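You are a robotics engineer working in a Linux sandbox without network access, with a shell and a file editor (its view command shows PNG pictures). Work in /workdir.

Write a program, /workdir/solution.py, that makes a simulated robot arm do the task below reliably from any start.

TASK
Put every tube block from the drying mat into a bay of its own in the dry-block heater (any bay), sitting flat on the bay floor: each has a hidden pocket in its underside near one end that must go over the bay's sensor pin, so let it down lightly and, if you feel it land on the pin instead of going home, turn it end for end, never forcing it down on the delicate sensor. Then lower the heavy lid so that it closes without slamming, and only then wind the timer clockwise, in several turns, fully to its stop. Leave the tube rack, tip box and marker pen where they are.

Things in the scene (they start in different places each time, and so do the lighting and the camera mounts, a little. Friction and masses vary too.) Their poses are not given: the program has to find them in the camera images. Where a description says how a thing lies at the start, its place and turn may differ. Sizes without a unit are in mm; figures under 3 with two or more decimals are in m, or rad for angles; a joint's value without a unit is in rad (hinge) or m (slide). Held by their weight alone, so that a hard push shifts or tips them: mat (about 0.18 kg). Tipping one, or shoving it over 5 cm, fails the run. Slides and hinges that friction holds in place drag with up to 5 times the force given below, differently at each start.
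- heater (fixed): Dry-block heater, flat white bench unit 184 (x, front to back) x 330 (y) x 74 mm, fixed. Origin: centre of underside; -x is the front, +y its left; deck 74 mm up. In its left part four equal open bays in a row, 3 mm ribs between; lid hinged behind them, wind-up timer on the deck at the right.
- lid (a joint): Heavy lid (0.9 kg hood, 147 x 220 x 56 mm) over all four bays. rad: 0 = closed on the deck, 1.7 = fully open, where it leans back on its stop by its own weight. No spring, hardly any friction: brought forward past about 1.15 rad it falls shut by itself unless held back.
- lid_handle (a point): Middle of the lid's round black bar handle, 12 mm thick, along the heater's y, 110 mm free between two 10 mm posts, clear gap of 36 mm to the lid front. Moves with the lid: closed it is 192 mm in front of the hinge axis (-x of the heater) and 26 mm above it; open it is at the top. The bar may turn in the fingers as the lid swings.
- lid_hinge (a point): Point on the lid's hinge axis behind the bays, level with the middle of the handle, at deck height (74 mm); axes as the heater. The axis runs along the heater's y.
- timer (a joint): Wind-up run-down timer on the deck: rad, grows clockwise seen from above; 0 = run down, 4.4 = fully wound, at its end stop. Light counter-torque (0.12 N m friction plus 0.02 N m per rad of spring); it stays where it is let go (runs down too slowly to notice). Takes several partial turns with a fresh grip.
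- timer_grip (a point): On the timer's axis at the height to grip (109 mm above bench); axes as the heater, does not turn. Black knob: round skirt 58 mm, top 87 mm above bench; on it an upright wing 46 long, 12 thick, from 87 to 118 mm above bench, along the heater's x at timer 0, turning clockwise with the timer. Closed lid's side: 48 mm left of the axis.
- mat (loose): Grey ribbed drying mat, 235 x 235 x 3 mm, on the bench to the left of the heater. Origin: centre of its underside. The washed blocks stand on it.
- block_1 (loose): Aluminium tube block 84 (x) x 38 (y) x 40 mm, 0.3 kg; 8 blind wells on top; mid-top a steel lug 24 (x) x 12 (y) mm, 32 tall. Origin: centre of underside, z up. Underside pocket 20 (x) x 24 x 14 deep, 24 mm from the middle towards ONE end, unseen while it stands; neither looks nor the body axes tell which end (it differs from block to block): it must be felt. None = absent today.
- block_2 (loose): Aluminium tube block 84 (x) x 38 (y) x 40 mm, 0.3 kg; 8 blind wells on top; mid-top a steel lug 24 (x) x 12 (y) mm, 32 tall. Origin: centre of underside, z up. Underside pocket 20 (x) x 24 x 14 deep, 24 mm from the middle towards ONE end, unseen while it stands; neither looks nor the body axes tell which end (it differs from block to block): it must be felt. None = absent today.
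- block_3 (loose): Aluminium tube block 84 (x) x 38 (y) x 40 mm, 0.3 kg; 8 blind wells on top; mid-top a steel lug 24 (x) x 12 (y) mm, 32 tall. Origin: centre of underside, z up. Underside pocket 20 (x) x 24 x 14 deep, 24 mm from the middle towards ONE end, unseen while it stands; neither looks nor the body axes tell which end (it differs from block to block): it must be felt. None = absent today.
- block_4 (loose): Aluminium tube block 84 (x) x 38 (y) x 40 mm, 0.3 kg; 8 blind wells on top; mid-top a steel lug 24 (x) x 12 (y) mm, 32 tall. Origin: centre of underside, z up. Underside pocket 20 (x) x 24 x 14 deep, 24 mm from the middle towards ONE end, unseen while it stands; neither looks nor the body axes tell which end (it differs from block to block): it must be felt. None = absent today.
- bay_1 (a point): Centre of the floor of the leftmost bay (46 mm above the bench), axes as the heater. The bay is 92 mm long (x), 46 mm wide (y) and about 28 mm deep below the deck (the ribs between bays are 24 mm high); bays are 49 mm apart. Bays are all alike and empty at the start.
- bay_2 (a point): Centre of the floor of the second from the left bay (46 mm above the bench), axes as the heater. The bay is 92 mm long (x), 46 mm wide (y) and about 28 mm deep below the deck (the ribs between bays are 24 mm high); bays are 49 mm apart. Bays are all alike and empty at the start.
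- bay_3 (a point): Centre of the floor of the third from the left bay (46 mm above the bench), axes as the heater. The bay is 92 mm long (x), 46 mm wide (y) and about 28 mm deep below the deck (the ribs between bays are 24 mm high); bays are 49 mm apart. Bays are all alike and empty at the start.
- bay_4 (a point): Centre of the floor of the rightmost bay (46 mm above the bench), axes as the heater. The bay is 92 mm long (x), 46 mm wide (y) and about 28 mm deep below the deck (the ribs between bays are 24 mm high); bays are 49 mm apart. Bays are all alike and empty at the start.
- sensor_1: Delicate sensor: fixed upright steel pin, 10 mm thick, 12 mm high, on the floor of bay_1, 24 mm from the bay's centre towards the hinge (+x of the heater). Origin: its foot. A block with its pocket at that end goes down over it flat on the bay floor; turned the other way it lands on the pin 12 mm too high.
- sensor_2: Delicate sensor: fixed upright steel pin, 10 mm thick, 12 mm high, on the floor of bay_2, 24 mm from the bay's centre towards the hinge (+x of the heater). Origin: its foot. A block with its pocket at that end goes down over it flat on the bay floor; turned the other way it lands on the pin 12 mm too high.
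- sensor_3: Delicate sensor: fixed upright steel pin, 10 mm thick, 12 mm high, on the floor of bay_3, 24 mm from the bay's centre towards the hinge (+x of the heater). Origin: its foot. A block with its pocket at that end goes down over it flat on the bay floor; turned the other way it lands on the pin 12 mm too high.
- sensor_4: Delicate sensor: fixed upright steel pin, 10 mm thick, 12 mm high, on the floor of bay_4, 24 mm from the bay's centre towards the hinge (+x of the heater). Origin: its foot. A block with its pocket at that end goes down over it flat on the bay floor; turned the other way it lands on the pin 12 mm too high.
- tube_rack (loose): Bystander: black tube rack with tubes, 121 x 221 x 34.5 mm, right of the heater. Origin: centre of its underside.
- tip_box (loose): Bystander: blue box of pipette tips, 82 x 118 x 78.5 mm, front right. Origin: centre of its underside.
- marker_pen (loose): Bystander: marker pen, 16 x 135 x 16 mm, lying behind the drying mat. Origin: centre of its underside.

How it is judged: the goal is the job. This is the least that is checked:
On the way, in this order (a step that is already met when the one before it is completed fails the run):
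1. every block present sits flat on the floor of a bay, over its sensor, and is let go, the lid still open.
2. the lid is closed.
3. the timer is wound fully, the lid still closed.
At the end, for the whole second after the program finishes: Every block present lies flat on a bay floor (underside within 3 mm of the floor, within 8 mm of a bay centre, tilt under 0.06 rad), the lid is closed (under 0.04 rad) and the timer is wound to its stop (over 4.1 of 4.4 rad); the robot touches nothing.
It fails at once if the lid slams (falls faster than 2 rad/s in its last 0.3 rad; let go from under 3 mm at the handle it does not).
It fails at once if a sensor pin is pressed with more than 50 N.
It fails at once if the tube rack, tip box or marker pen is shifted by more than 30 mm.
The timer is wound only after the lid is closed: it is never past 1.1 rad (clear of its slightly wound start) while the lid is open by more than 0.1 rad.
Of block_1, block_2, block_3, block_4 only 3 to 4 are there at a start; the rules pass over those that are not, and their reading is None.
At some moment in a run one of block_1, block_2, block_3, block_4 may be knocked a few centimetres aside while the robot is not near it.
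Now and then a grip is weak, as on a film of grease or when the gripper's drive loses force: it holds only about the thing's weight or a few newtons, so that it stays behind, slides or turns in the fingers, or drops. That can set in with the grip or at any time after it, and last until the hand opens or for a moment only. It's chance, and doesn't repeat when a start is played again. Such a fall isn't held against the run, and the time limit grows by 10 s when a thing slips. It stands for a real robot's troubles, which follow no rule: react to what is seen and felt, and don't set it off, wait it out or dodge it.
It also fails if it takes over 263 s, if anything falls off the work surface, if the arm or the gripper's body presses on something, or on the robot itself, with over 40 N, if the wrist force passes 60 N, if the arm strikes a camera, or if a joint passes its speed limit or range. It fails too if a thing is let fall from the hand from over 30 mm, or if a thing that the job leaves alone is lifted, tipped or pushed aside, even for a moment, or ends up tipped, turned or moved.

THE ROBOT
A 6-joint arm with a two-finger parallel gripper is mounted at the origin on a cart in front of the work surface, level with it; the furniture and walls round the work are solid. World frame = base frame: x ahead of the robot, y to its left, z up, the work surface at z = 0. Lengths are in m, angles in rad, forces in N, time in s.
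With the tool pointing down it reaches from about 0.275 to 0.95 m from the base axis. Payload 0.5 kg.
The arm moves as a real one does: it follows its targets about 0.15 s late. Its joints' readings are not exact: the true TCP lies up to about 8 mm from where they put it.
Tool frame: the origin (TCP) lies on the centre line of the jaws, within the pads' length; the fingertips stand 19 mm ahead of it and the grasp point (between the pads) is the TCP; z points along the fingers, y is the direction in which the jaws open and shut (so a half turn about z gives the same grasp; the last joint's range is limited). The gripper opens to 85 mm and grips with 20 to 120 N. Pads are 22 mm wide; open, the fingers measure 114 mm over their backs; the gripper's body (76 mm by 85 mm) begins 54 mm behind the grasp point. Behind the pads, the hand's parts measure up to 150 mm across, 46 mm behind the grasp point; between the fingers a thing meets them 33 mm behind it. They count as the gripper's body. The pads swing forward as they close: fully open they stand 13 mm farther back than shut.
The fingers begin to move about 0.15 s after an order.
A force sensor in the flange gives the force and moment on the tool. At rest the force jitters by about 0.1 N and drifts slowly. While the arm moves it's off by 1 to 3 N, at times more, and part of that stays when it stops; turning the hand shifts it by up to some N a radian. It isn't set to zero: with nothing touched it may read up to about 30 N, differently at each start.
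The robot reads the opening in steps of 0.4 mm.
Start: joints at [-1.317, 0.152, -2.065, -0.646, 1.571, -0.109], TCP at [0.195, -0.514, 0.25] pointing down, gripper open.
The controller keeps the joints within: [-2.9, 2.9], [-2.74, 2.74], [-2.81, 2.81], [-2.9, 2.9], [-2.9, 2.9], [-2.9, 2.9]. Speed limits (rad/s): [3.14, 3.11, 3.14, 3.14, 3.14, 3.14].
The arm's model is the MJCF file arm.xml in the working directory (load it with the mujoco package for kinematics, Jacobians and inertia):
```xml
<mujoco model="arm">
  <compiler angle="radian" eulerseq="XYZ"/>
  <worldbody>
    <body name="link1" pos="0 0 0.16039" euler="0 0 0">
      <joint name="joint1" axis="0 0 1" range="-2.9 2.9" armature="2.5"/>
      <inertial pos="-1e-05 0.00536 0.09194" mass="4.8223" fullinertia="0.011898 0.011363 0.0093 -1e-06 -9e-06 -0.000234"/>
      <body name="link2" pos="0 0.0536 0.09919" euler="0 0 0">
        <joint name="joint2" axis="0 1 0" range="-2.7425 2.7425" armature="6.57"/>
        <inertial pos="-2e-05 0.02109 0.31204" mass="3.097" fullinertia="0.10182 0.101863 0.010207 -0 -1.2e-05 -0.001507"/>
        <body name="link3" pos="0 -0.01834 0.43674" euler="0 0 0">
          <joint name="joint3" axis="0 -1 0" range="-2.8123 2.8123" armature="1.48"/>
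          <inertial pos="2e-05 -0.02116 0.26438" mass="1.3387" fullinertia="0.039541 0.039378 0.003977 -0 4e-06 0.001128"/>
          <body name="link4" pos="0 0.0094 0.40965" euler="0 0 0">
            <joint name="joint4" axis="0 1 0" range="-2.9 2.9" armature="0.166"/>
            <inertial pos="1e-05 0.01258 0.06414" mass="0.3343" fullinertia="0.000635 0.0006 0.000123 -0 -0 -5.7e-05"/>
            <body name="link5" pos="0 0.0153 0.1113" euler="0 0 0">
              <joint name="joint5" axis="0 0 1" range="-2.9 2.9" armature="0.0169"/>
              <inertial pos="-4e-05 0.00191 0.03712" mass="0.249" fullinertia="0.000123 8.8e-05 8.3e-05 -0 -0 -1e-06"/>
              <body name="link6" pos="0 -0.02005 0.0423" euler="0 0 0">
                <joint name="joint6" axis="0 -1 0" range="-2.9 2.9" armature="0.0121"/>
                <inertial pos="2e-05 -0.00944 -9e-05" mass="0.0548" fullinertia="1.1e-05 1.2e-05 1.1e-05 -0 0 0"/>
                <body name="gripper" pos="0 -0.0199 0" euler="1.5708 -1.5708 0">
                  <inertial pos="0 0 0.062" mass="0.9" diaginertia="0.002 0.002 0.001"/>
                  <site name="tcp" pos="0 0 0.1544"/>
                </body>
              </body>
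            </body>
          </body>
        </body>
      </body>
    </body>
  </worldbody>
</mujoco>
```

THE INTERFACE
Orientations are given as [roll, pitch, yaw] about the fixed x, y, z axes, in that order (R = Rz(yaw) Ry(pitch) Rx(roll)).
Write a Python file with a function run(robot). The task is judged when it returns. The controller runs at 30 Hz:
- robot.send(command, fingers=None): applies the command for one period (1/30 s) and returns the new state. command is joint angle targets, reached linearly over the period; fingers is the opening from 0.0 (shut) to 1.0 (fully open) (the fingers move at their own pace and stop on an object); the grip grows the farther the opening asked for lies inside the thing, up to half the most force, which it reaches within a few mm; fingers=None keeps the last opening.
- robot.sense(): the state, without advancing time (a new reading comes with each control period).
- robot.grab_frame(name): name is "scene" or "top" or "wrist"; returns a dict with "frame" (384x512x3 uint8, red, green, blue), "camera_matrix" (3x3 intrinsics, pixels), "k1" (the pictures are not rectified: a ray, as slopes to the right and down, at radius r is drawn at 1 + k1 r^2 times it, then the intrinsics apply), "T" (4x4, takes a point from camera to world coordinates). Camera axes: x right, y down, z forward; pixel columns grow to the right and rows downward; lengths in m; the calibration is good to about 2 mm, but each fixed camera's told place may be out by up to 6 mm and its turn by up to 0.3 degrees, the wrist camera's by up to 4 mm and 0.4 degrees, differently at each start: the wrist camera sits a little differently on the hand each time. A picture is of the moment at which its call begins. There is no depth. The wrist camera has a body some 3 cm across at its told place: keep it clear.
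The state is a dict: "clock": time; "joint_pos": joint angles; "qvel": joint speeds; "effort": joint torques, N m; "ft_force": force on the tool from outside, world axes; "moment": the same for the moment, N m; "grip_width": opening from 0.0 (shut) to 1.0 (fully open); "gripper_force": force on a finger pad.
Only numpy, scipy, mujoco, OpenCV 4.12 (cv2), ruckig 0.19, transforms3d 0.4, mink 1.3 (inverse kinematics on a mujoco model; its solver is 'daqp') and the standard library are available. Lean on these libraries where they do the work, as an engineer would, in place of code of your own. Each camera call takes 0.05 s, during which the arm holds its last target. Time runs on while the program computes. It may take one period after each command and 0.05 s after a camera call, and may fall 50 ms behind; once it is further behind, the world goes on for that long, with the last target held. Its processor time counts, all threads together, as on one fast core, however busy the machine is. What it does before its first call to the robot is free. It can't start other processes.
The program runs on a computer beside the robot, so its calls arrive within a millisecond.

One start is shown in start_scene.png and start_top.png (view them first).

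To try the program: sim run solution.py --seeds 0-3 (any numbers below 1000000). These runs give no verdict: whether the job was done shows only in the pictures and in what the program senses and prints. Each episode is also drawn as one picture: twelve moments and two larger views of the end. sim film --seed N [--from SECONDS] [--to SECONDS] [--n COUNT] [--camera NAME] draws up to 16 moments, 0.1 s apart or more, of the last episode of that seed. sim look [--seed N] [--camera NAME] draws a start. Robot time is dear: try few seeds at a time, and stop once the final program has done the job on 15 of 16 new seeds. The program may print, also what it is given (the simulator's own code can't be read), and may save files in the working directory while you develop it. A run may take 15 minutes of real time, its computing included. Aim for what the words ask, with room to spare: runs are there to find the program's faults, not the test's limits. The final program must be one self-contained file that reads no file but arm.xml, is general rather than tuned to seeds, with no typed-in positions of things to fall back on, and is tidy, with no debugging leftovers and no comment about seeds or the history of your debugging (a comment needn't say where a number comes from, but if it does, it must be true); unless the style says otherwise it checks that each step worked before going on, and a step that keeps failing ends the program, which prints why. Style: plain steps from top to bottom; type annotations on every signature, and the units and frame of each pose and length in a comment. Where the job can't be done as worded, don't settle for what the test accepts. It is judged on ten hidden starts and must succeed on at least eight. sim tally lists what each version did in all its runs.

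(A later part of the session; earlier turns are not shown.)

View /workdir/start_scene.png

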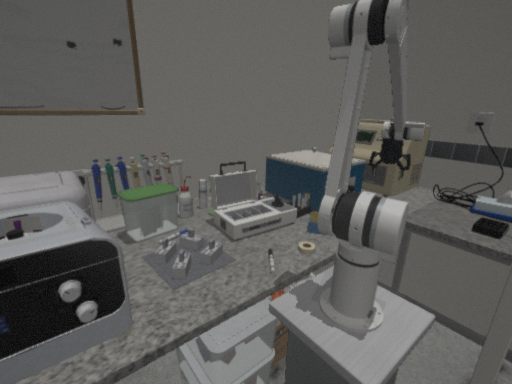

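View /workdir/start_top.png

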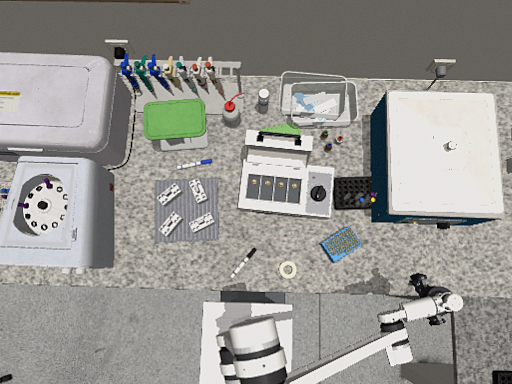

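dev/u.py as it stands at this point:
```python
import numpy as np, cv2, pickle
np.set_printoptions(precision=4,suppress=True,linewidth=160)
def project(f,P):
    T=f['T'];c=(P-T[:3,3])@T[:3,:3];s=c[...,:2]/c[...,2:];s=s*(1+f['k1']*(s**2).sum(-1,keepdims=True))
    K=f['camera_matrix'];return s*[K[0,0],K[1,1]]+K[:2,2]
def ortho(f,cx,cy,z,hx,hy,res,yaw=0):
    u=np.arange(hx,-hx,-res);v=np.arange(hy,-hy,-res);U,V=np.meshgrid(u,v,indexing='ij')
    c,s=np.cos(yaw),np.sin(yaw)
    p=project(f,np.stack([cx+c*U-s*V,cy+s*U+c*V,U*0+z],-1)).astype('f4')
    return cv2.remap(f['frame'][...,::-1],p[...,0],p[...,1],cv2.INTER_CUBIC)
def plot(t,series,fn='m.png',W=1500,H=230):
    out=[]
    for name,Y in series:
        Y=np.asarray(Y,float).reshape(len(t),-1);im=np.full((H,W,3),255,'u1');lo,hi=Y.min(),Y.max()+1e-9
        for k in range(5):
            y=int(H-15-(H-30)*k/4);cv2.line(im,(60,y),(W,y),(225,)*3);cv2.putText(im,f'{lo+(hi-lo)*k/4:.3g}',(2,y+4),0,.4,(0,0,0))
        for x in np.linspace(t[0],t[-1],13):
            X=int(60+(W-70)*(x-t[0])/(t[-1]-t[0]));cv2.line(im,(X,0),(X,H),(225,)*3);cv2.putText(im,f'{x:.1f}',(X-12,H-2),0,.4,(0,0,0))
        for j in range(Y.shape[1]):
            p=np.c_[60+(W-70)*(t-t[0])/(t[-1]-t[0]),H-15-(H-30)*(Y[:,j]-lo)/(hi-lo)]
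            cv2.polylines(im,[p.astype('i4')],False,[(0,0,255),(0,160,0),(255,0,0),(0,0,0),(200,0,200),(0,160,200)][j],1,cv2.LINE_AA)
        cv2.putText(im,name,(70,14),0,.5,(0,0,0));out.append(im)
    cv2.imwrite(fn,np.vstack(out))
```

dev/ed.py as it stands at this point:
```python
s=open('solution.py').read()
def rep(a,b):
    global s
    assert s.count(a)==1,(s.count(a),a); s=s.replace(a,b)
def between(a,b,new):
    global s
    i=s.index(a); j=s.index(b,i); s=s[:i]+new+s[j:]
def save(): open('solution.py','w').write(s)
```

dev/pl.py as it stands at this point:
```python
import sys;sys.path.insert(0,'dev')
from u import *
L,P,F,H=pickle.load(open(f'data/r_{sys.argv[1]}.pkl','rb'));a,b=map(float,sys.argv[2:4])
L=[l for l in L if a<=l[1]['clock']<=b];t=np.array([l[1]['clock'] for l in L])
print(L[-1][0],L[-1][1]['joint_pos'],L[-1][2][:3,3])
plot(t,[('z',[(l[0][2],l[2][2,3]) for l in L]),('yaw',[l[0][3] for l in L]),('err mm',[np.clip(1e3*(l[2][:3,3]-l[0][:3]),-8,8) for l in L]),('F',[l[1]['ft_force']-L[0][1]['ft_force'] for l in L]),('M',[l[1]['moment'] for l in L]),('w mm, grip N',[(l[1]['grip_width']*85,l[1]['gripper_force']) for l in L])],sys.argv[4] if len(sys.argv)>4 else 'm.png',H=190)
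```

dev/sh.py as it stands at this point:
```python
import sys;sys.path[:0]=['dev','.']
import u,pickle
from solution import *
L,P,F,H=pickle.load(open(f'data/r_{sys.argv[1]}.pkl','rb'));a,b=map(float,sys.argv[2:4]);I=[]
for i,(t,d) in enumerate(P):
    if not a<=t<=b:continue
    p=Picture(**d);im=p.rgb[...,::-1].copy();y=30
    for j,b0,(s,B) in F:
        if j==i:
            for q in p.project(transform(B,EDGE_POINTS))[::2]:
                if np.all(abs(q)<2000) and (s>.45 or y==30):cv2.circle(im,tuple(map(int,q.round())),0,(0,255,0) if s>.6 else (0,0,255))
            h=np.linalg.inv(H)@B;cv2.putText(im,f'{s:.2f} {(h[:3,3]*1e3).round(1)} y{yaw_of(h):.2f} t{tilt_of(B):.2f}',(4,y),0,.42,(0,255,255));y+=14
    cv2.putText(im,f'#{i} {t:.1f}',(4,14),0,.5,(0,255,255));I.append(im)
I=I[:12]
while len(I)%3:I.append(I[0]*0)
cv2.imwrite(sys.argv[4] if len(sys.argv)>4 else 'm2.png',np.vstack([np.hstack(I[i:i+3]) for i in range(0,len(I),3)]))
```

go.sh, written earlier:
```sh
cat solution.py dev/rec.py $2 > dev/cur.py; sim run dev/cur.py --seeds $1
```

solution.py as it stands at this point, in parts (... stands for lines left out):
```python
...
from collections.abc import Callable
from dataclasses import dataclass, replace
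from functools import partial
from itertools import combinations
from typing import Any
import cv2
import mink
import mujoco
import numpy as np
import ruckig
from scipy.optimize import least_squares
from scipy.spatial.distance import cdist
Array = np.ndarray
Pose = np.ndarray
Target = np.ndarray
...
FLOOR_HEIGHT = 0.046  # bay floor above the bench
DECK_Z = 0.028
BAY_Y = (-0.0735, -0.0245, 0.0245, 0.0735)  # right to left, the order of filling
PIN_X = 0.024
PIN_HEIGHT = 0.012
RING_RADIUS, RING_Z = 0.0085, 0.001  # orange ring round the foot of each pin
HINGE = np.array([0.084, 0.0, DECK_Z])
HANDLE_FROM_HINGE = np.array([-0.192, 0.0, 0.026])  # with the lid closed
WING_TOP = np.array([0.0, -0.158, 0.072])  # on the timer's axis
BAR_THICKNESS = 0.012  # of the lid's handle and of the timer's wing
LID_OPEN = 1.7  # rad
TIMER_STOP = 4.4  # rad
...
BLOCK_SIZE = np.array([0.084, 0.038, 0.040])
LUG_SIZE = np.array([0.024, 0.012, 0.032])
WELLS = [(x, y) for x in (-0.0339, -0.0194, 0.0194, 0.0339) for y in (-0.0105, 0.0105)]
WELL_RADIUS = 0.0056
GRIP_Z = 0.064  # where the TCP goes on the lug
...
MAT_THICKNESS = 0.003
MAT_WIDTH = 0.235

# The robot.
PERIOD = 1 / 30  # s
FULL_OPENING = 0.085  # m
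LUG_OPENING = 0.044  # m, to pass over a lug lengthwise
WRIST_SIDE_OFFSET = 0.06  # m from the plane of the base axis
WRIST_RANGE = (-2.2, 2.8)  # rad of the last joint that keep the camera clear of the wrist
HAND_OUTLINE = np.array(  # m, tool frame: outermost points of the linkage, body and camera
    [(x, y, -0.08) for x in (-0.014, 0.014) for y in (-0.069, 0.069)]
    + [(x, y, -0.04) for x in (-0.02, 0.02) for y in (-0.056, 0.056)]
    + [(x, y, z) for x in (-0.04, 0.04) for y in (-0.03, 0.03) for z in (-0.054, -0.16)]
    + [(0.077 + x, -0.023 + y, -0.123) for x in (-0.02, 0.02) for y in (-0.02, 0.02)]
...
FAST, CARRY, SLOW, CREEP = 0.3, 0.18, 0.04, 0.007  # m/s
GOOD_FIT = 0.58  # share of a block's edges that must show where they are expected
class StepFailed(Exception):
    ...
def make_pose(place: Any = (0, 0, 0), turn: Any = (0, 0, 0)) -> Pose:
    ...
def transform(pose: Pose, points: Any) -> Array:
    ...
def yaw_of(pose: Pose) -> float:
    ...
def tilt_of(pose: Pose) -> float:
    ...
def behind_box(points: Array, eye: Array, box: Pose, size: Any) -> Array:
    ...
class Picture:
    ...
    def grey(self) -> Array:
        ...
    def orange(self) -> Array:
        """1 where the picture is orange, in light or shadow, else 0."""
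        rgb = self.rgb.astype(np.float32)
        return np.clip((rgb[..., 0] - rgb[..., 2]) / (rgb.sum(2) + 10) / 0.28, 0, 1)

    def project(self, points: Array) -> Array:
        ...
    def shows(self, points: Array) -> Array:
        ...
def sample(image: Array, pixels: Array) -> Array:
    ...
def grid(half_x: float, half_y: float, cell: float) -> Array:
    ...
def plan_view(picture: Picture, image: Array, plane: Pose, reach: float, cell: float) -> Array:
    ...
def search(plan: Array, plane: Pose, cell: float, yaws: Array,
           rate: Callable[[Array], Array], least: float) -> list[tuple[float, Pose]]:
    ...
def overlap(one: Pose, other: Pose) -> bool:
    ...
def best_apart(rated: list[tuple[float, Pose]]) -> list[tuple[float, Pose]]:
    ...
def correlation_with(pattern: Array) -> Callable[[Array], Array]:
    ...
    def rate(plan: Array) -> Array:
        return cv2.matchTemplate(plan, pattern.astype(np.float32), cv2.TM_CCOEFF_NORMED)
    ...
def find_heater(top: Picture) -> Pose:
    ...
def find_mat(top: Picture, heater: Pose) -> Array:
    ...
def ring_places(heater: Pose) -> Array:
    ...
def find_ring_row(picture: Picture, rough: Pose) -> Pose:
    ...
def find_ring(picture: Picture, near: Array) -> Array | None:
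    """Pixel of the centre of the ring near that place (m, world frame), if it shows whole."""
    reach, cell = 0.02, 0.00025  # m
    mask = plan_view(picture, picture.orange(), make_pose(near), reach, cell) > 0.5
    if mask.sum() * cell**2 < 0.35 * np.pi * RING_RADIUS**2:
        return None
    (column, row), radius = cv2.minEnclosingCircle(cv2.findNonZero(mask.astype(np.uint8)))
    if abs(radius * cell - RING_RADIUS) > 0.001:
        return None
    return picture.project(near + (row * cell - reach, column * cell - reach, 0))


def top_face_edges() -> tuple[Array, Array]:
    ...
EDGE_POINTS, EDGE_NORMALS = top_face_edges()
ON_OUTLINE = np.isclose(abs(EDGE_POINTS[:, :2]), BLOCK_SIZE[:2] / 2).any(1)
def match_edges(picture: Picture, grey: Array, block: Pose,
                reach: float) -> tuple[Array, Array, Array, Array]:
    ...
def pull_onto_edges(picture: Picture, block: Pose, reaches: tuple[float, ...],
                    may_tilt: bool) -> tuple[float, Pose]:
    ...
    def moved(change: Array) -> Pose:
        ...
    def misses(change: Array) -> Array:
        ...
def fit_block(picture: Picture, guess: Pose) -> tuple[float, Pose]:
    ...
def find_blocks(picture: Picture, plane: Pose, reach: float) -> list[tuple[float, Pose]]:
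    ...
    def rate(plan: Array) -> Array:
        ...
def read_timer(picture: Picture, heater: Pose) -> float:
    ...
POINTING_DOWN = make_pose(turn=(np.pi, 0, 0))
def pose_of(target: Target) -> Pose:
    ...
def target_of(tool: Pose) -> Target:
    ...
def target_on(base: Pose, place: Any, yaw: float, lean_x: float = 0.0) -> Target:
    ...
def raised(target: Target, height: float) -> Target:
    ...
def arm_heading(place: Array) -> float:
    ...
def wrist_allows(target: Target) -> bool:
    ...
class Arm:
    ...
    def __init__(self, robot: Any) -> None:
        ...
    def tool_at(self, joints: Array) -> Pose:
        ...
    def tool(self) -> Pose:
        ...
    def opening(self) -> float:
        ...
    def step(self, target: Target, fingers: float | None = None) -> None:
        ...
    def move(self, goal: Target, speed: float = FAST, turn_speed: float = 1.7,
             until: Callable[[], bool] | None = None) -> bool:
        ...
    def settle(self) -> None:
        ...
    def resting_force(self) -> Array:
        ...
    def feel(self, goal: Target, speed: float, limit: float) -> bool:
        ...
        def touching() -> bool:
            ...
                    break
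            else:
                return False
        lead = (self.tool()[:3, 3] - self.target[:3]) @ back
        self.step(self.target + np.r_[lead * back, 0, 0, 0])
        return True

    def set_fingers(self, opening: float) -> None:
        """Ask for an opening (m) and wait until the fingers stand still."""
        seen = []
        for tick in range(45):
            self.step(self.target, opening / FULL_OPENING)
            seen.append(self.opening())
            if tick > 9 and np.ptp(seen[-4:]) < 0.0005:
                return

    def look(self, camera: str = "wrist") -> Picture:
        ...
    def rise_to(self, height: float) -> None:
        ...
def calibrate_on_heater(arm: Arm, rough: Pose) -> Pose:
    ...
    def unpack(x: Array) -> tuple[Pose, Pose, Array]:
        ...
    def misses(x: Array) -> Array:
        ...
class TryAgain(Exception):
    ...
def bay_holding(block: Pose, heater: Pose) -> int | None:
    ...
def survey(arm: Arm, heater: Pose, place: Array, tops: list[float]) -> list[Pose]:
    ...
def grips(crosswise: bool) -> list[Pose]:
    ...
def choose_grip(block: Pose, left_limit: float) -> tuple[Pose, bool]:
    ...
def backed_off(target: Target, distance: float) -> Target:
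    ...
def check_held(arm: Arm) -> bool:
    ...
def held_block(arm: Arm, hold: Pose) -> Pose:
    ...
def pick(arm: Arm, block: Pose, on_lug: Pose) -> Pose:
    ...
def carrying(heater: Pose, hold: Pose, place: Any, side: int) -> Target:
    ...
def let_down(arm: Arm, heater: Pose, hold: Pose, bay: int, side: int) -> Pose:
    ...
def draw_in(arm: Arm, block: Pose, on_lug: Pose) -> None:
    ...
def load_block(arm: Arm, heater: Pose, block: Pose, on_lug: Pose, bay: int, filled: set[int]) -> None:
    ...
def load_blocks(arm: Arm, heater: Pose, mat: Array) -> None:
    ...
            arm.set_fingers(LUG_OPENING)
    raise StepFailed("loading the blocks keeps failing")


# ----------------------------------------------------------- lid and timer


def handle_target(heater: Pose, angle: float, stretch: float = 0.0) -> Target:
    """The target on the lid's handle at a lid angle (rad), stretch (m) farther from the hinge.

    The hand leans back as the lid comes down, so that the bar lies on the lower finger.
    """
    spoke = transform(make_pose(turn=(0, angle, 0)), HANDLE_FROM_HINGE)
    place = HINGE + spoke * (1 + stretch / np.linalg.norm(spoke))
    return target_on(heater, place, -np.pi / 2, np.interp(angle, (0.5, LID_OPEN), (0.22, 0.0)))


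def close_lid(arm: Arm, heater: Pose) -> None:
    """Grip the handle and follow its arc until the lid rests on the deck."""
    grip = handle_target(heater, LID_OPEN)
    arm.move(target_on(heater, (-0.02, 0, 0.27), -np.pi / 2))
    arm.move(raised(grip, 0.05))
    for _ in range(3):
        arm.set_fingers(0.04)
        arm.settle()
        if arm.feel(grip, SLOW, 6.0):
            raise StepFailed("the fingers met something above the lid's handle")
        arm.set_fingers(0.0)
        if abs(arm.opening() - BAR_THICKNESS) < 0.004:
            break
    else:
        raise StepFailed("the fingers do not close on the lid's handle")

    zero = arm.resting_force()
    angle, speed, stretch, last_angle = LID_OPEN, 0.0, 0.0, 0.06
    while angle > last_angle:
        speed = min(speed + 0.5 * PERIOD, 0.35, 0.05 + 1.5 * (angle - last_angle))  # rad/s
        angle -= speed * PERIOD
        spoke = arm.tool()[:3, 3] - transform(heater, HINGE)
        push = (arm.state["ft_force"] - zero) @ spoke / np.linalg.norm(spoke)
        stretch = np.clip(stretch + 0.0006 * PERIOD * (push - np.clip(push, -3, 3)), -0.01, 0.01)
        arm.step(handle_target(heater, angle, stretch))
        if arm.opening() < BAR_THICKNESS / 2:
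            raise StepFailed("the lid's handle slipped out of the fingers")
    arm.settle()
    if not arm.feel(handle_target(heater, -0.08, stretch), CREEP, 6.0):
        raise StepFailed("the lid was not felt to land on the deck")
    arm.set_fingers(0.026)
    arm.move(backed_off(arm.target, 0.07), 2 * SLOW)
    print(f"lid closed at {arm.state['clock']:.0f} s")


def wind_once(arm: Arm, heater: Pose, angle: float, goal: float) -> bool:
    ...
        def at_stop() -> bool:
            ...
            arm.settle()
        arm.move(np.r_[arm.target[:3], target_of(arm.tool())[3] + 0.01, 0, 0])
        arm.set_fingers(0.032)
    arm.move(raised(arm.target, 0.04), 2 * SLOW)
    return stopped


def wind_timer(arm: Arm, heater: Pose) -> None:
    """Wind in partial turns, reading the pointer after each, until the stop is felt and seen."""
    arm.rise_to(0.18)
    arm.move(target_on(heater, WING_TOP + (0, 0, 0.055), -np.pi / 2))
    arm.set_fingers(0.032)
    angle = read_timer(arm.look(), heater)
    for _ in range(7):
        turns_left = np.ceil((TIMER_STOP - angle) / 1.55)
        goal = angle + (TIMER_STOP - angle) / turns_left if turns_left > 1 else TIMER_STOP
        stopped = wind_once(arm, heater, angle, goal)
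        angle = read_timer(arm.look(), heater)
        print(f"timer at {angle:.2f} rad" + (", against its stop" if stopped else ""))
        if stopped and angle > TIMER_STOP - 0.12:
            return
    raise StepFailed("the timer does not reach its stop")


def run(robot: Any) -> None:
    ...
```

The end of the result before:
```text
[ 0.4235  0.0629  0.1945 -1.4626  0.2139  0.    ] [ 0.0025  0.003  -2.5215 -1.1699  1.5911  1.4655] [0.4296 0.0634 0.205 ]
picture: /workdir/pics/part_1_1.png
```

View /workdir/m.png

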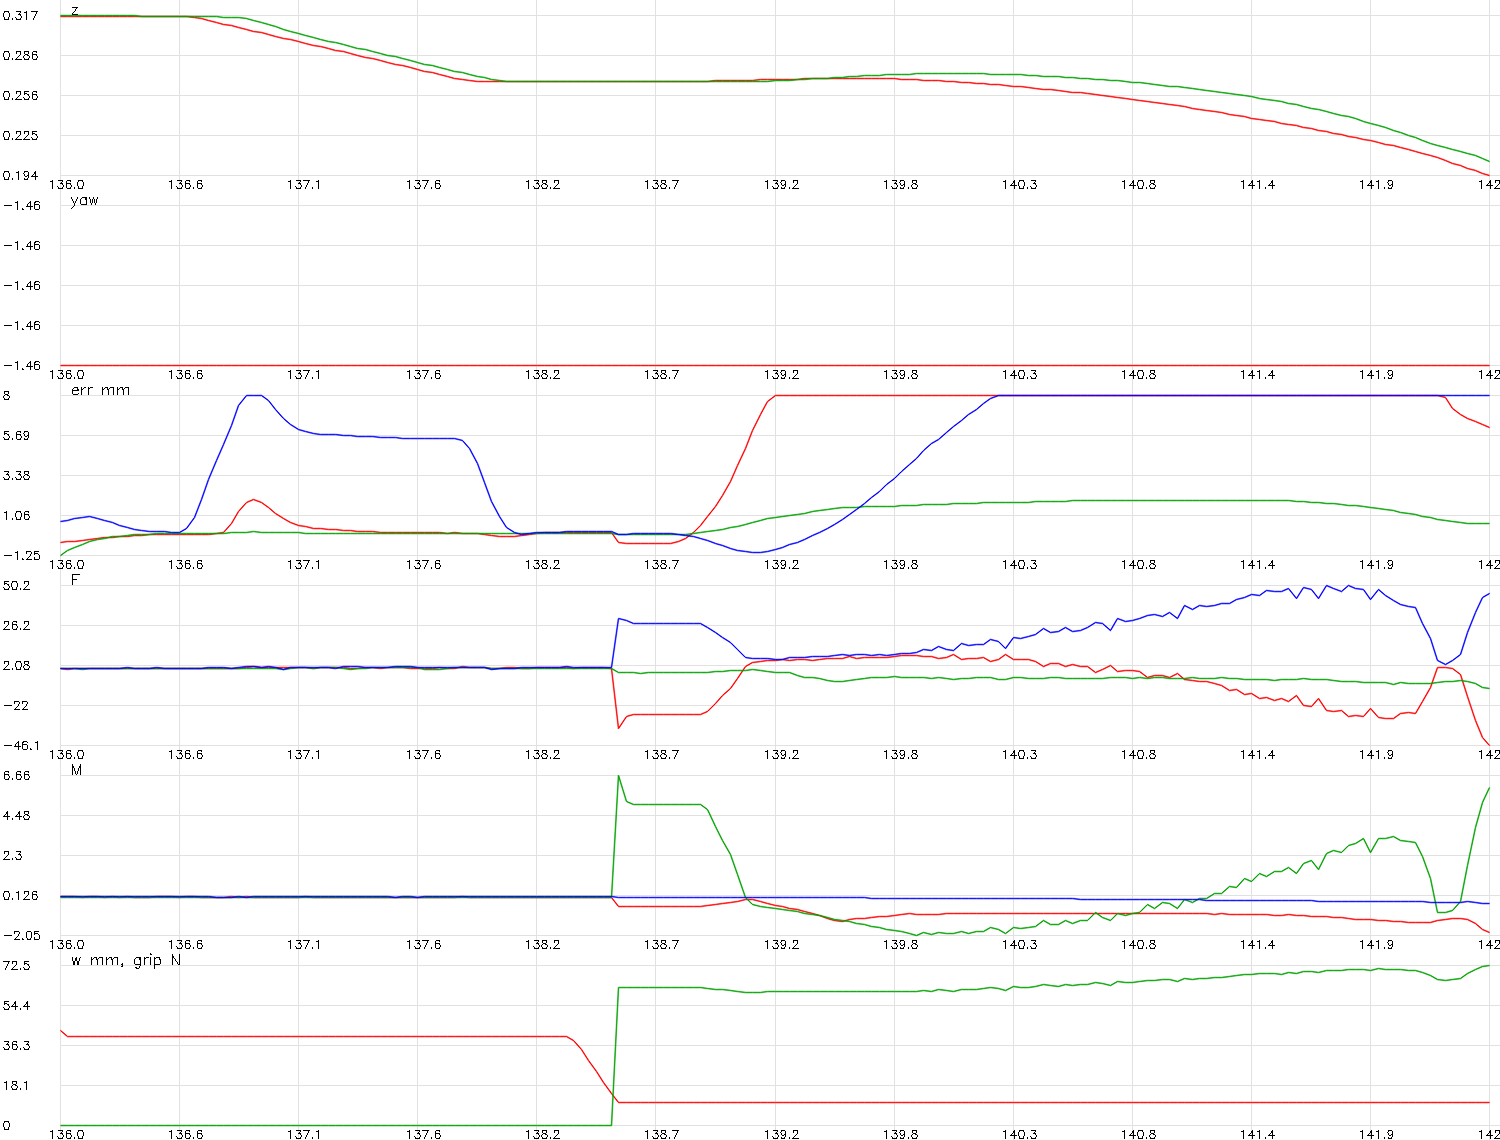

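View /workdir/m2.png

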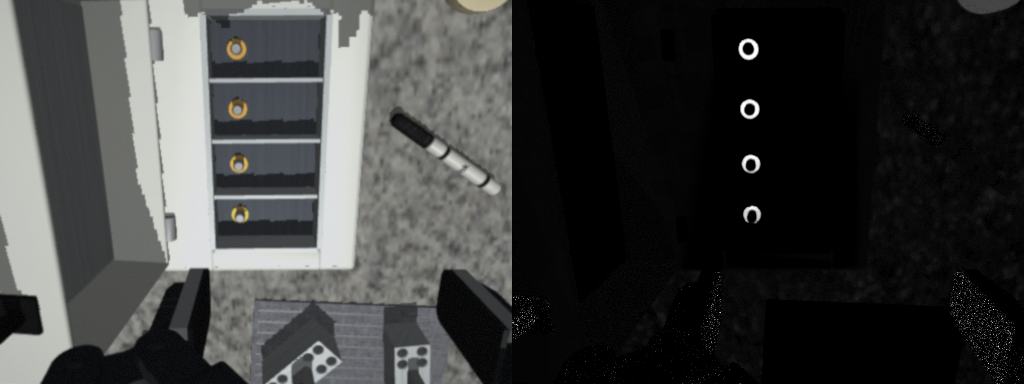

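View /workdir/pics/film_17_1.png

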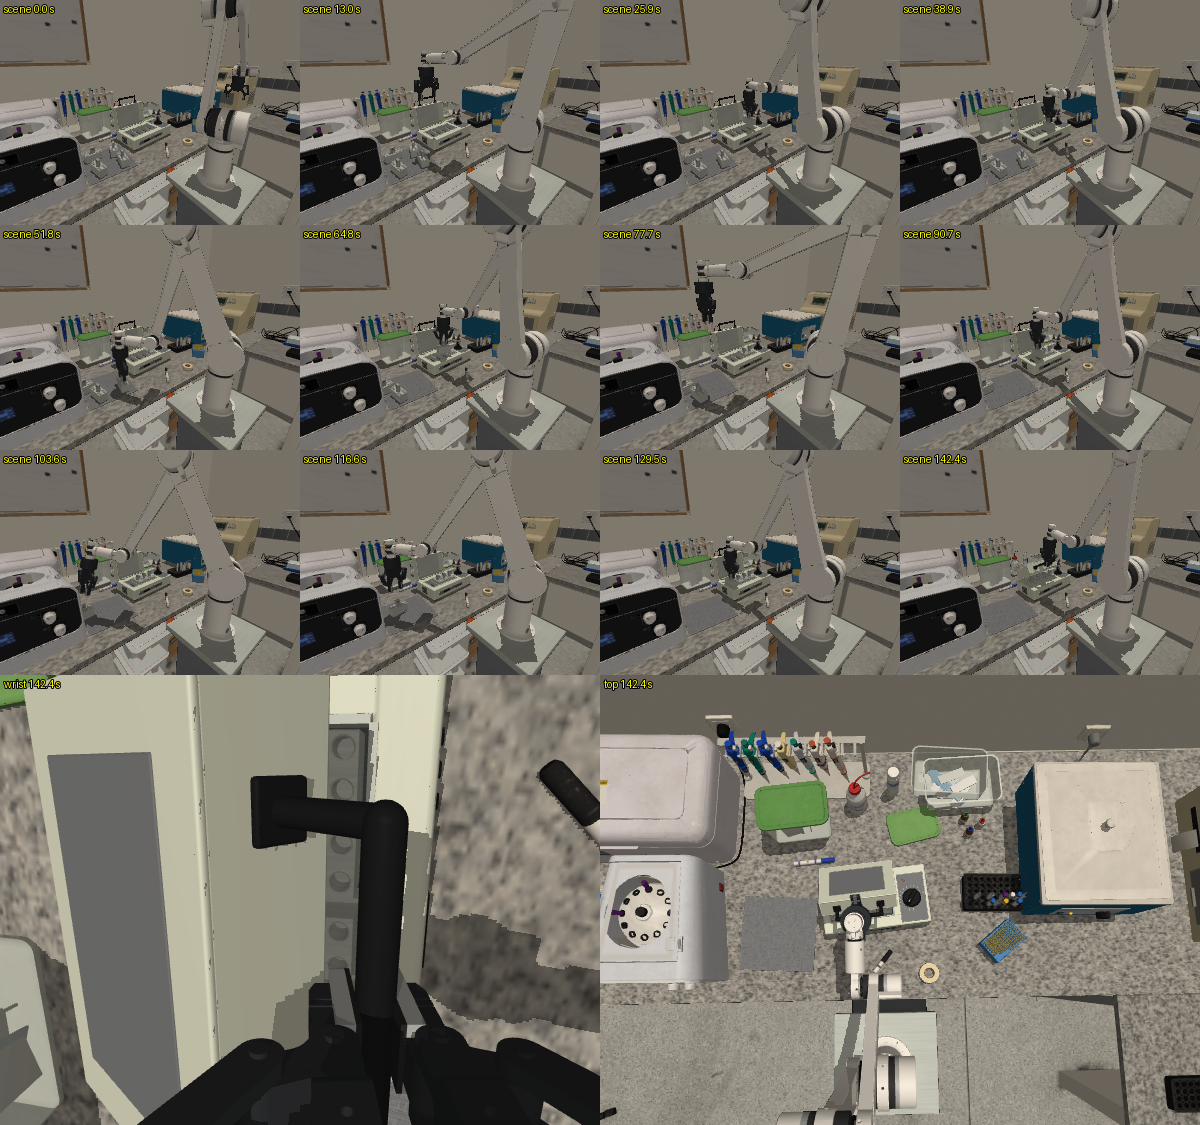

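```bash
cd /workdir; python - <<'E'
import sys;sys.path[:0]=['dev','.']
import u,pickle
from solution import *
L,P,F,H=pickle.load(open('data/r_46255.pkl','rb'))
h=find_heater(Picture(**P[0][1]));p=Picture(**P[1][1]);r=find_ring_row(p,h);print(h[:3,3],r[:3,3],yaw_of(h),yaw_of(r))
I=[]
for n in ring_places(r):
    v=plan_view(p,p.orange(),make_pose(n),.02,.00025);m=(v>.5).astype('u1');print(cv2.minEnclosingCircle(cv2.findNonZero(m)),m.sum()*.00025**2/np.pi/RING_RADIUS**2)
print(p.rgb[48,224:232],p.rgb[213,228:236])
E
```

```text
[ 0.4744 -0.0168  0.046 ] [ 0.4191 -0.0015  0.046 ] -0.08999999999999954 -0.17999999999999952
Traceback (most recent call last):
  File "<stdin>", line 8, in <module>
cv2.error: OpenCV(4.12.0) /io/opencv/modules/imgproc/src/shapedescr.cpp:201: error: (-215:Assertion failed) count >= 0 && (depth == CV_32F || depth == CV_32S) in function 'minEnclosingCircle'
```

```bash
cd /workdir; python - <<'E'
import sys;sys.path.insert(0,'dev')
from ed import *
rep("        return cv2.matchTemplate(plan, pattern.astype(np.float32), cv2.TM_CCOEFF_NORMED)","""        striped = plan.copy()
        striped[::2] += 0.03 * np.ptp(plan)  # a blank patch would otherwise score 0 / 0
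        return cv2.matchTemplate(striped, pattern.astype(np.float32), cv2.TM_CCOEFF_NORMED)""")
rep("(rgb[..., 0] - rgb[..., 2]) / (rgb.sum(2) + 10) / 0.28","(rgb[..., 0] - rgb[..., 2] - 10) / (rgb.sum(2) + 40) / 0.2")
rep("RING_RADIUS) > 0.001:","RING_RADIUS) > 0.0012:")
rep("    def set_fingers(",'''    def give(self, zero: Array, ignored: float) -> Array:
        """How far (m, world axes) to yield this period to force beyond zero, less an ignored part (N)."""
        force = self.state["ft_force"] - zero
        return COMPLIANCE * PERIOD * force * max(0.0, 1 - ignored / (np.linalg.norm(force) + 1e-9))

    def close_on_bar(self, zero: Array) -> bool:
        """Close slowly on a fixed bar, centring by feel (zero: N, world axes); True if it is held."""
        jaws = pose_of(self.target)[:3, 1]
        for opening in np.interp(np.arange(45), (0, 35), (0.02, BAR_GRIP)):
            shift = jaws * (self.give(zero, 1.0) @ jaws)
            self.step(self.target + np.r_[shift, 0, 0, 0], opening / FULL_OPENING)
        return self.state["gripper_force"] > 0 and abs(self.opening() - BAR_THICKNESS) < 0.004

    def set_fingers(''')
rep("WRIST_SIDE_OFFSET = ","BAR_GRIP = 0.008  # m asked for on the handle and the wing\nCOMPLIANCE = 0.00015  # m/s that the hand yields per N\nWRIST_SIDE_OFFSET = ")
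between("def handle_target","def wind_timer",'''def handle_target(heater: Pose, angle: float, offset: Any = (0, 0, 0)) -> Target:
    """The target on the lid's handle at a lid angle (rad), plus an offset (m, the closed lid's axes).

    The hand leans back as the lid comes down, so that the bar lies on the lower finger.
    """
    place = HINGE + transform(make_pose(turn=(0, angle, 0)), HANDLE_FROM_HINGE + offset)
    return target_on(heater, place, -np.pi / 2, np.interp(angle, (0.5, LID_OPEN), (0.22, 0.0)))


def close_lid(arm: Arm, heater: Pose) -> None:
    """Grip the handle and follow its arc, yielding sideways, until the lid rests on the deck."""
    angle = LID_OPEN - 0.025  # closing the fingers then draws the lid off its stop
    grip = handle_target(heater, angle)
    arm.move(target_on(heater, (-0.02, 0, 0.27), -np.pi / 2))
    for _ in range(3):
        arm.move(raised(grip, 0.045))
        arm.settle()
        zero = arm.resting_force()
        if not arm.feel(grip, SLOW, 6.0) and arm.close_on_bar(zero):
            break
        arm.set_fingers(LUG_OPENING)
    else:
        raise StepFailed("the fingers do not close on the lid's handle")

    spoke = HANDLE_FROM_HINGE / np.linalg.norm(HANDLE_FROM_HINGE)
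    speed, offset, nearly_closed = 0.0, np.zeros(3), 0.05  # rad/s, m, rad
    while angle > nearly_closed:
        speed = min(speed + 0.25 * PERIOD, 0.25, 0.04 + angle - nearly_closed)
        angle -= speed * PERIOD
        give = arm.give(zero, 2.0) @ (heater @ make_pose(turn=(0, angle, 0)))[:3, :3]
        offset = np.clip(offset + spoke * (give @ spoke) + (0, give[1], 0), -0.012, 0.012)
        arm.step(handle_target(heater, angle, offset))
    arm.settle()
    if not arm.feel(handle_target(heater, -0.06, offset), CREEP, 7.0):
        raise StepFailed("the lid was not felt to land on the deck")
    arm.set_fingers(0.026)
    arm.move(backed_off(arm.target, 0.07), 2 * SLOW)
    print(f"lid closed at {arm.state['clock']:.0f} s")


def turn_knob(arm: Arm, zero: Array, sweep: float, margin: float) -> bool:
    """Turn clockwise by sweep + margin (rad), yielding sideways to force beyond zero (N, world axes).

    Within margin of the sweep it goes slowly and feels for the stop; True if that was met.
    """
    turned, speed, torques = 0.0, 0.0, []
    while turned < sweep + margin:
        to_go = sweep - margin - turned
        speed = min(speed + 1.5 * PERIOD, 0.8, 0.18 + 2.5 * max(to_go, 0))  # rad/s
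        turned += speed * PERIOD
        arm.step(arm.target + np.r_[arm.give(zero, 3.0)[:2], 0, -speed * PERIOD, 0, 0])
        torques.append(arm.state["moment"][2])
        if to_go < 0 and len(torques) > 20 and torques[-1] - np.median(torques[-20:-8]) > 0.2:
            return True
    for _ in range(6):
        arm.step(arm.target)
    return False


def wind_once(arm: Arm, heater: Pose, angle: float, goal: float) -> bool:
    """Take a fresh grip at one timer angle and turn to another (rad); True if the stop was felt."""
    place = WING_TOP - (0, 0, 0.006)  # m, heater frame
    margin = 0.2 if goal >= TIMER_STOP else 0.0  # rad
    for half_turns in (2, 1, 0, -1):
        grip, end = (target_on(heater, place, half_turns * np.pi - a) for a in (angle, goal + margin))
        if wrist_allows(grip) and wrist_allows(end):
            break
    else:
        raise StepFailed("the wrist has no room to wind the timer")
    arm.move(raised(grip, 0.04))
    arm.settle()
    zero, stopped = arm.resting_force(), False
    if not arm.feel(grip, SLOW, 6.0) and arm.close_on_bar(zero):
        stopped = turn_knob(arm, zero, goal - angle, margin)
        arm.move(np.r_[arm.target[:3], target_of(arm.tool())[3] + 0.01, 0, 0])  # takes the strain off
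    arm.set_fingers(0.032)
    arm.move(raised(arm.target, 0.05), 2 * SLOW)
    return stopped


''')
rep("    arm.move(backed_off(arm.target, 0.07), 2 * SLOW)\n","    arm.move(backed_off(arm.target, 0.07), 2 * SLOW)\n    arm.look()\n")
save()
E
time sh go.sh 2-3
```

```text
seed 2: ran (132.18 s, 4.6 s of it while the program computed)
  peaks (forces smoothed over 0.04 s; joint_speed as a share of its limit): {'wrist_N': 8.63, 'joint_speed': 0.66}
  printed:
    heater found; the views agree to 0.14 pixels
      [dev] heater [ 0.4712 -0.0204  0.0493] -0.084 rough err [ 3.2  3.6 -3.3] mount [-1.5 -3.  -0.8] dq [ 0.0029 -0.0083] cam [ 0.077 -0.023 -0.123]
      it stops 12.4 mm above the floor
    block seated in bay 4 at 42 s
    block seated in bay 3 at 66 s
    block seated in bay 2 at 87 s
      it stops 5.4 mm above the floor
      it stops 21.2 mm above the floor
      it stops 26.4 mm above the floor
      it stops 26.5 mm above the floor
    stopped: a block goes home neither way round
      [dev] data/r_46255.pkl
seed 3: ran (204.51 s, 26.81 s of it while the program computed)
  peaks (forces smoothed over 0.04 s; joint_speed as a share of its limit): {'wrist_N': 7.97, 'joint_speed': 0.62}
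  printed:
    heater found; the views agree to 0.12 pixels
      [dev] heater [ 0.5138 -0.0242  0.0517] 0.026 rough err [-1.  -3.5 -5.7] mount [-1.6  0.3  0.1] dq [ 0.0018 -0.0082] cam [ 0.077 -0.023 -0.123]
    block seated in bay 4 at 33 s
      the block has moved at 39 s; looking again
    block seated in bay 3 at 62 s
      drawing a block in from the mat's edge
    block seated in bay 2 at 97 s
      drawing a block in from the mat's edge
      the block is not where it was in the hand at 107 s; looking again
      drawing a block in from the mat's edge
      the block is not where it was in the hand at 120 s; looking again
      drawing a block in from the mat's edge
      the block is not where it was in the hand at 131 s; looking again
      drawing a block in from the mat's edge
      the block is not where it was in the hand at 143 s; looking again
      drawing a block in from the mat's edge
      the block is not where it was in the hand at 155 s; looking again
      drawing a block in from the mat's edge
      the block is not where it was in the hand at 166 s; looking again
      drawing a block in from the mat's edge
      the block is not where it was in the hand at 179 s; looking again
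      drawing a block in from the mat's edge
      the block is not where it was in the hand at 191 s; looking again
      drawing a block in from the mat's edge
      the block is not where it was in the hand at 202 s; looking again
    stopped: loading the blocks keeps failing
      [dev] data/r_52188.pkl
seed 2 drawn, picture: /workdir/pics/film_19_2.png
seed 3 drawn, picture: /workdir/pics/film_19_3.png
2 run

real	3m1.642s
user	0m0.031s
sys	0m0.002s
```

```bash
cd /workdir; python dev/pl.py 46255 90 125; python dev/sh.py 46255 92 125; python dev/sh.py 52188 99 110 m3.png;  python dev/sh.py 52188 35 45 m4.png; python -c "
import cv2,numpy as np
cv2.imwrite('m3.png',np.vstack([cv2.imread('m3.png'),cv2.imread('m4.png')]))"
```

View /workdir/m.png

View /workdir/m2.png

View /workdir/m3.png

```text
[ 0.4767  0.0571  0.1527  1.518  -0.0819 -0.0714] [-0.0345  0.2497 -2.3895 -1.1525  1.649  -1.5496] [0.4763 0.0572 0.143 ]
```

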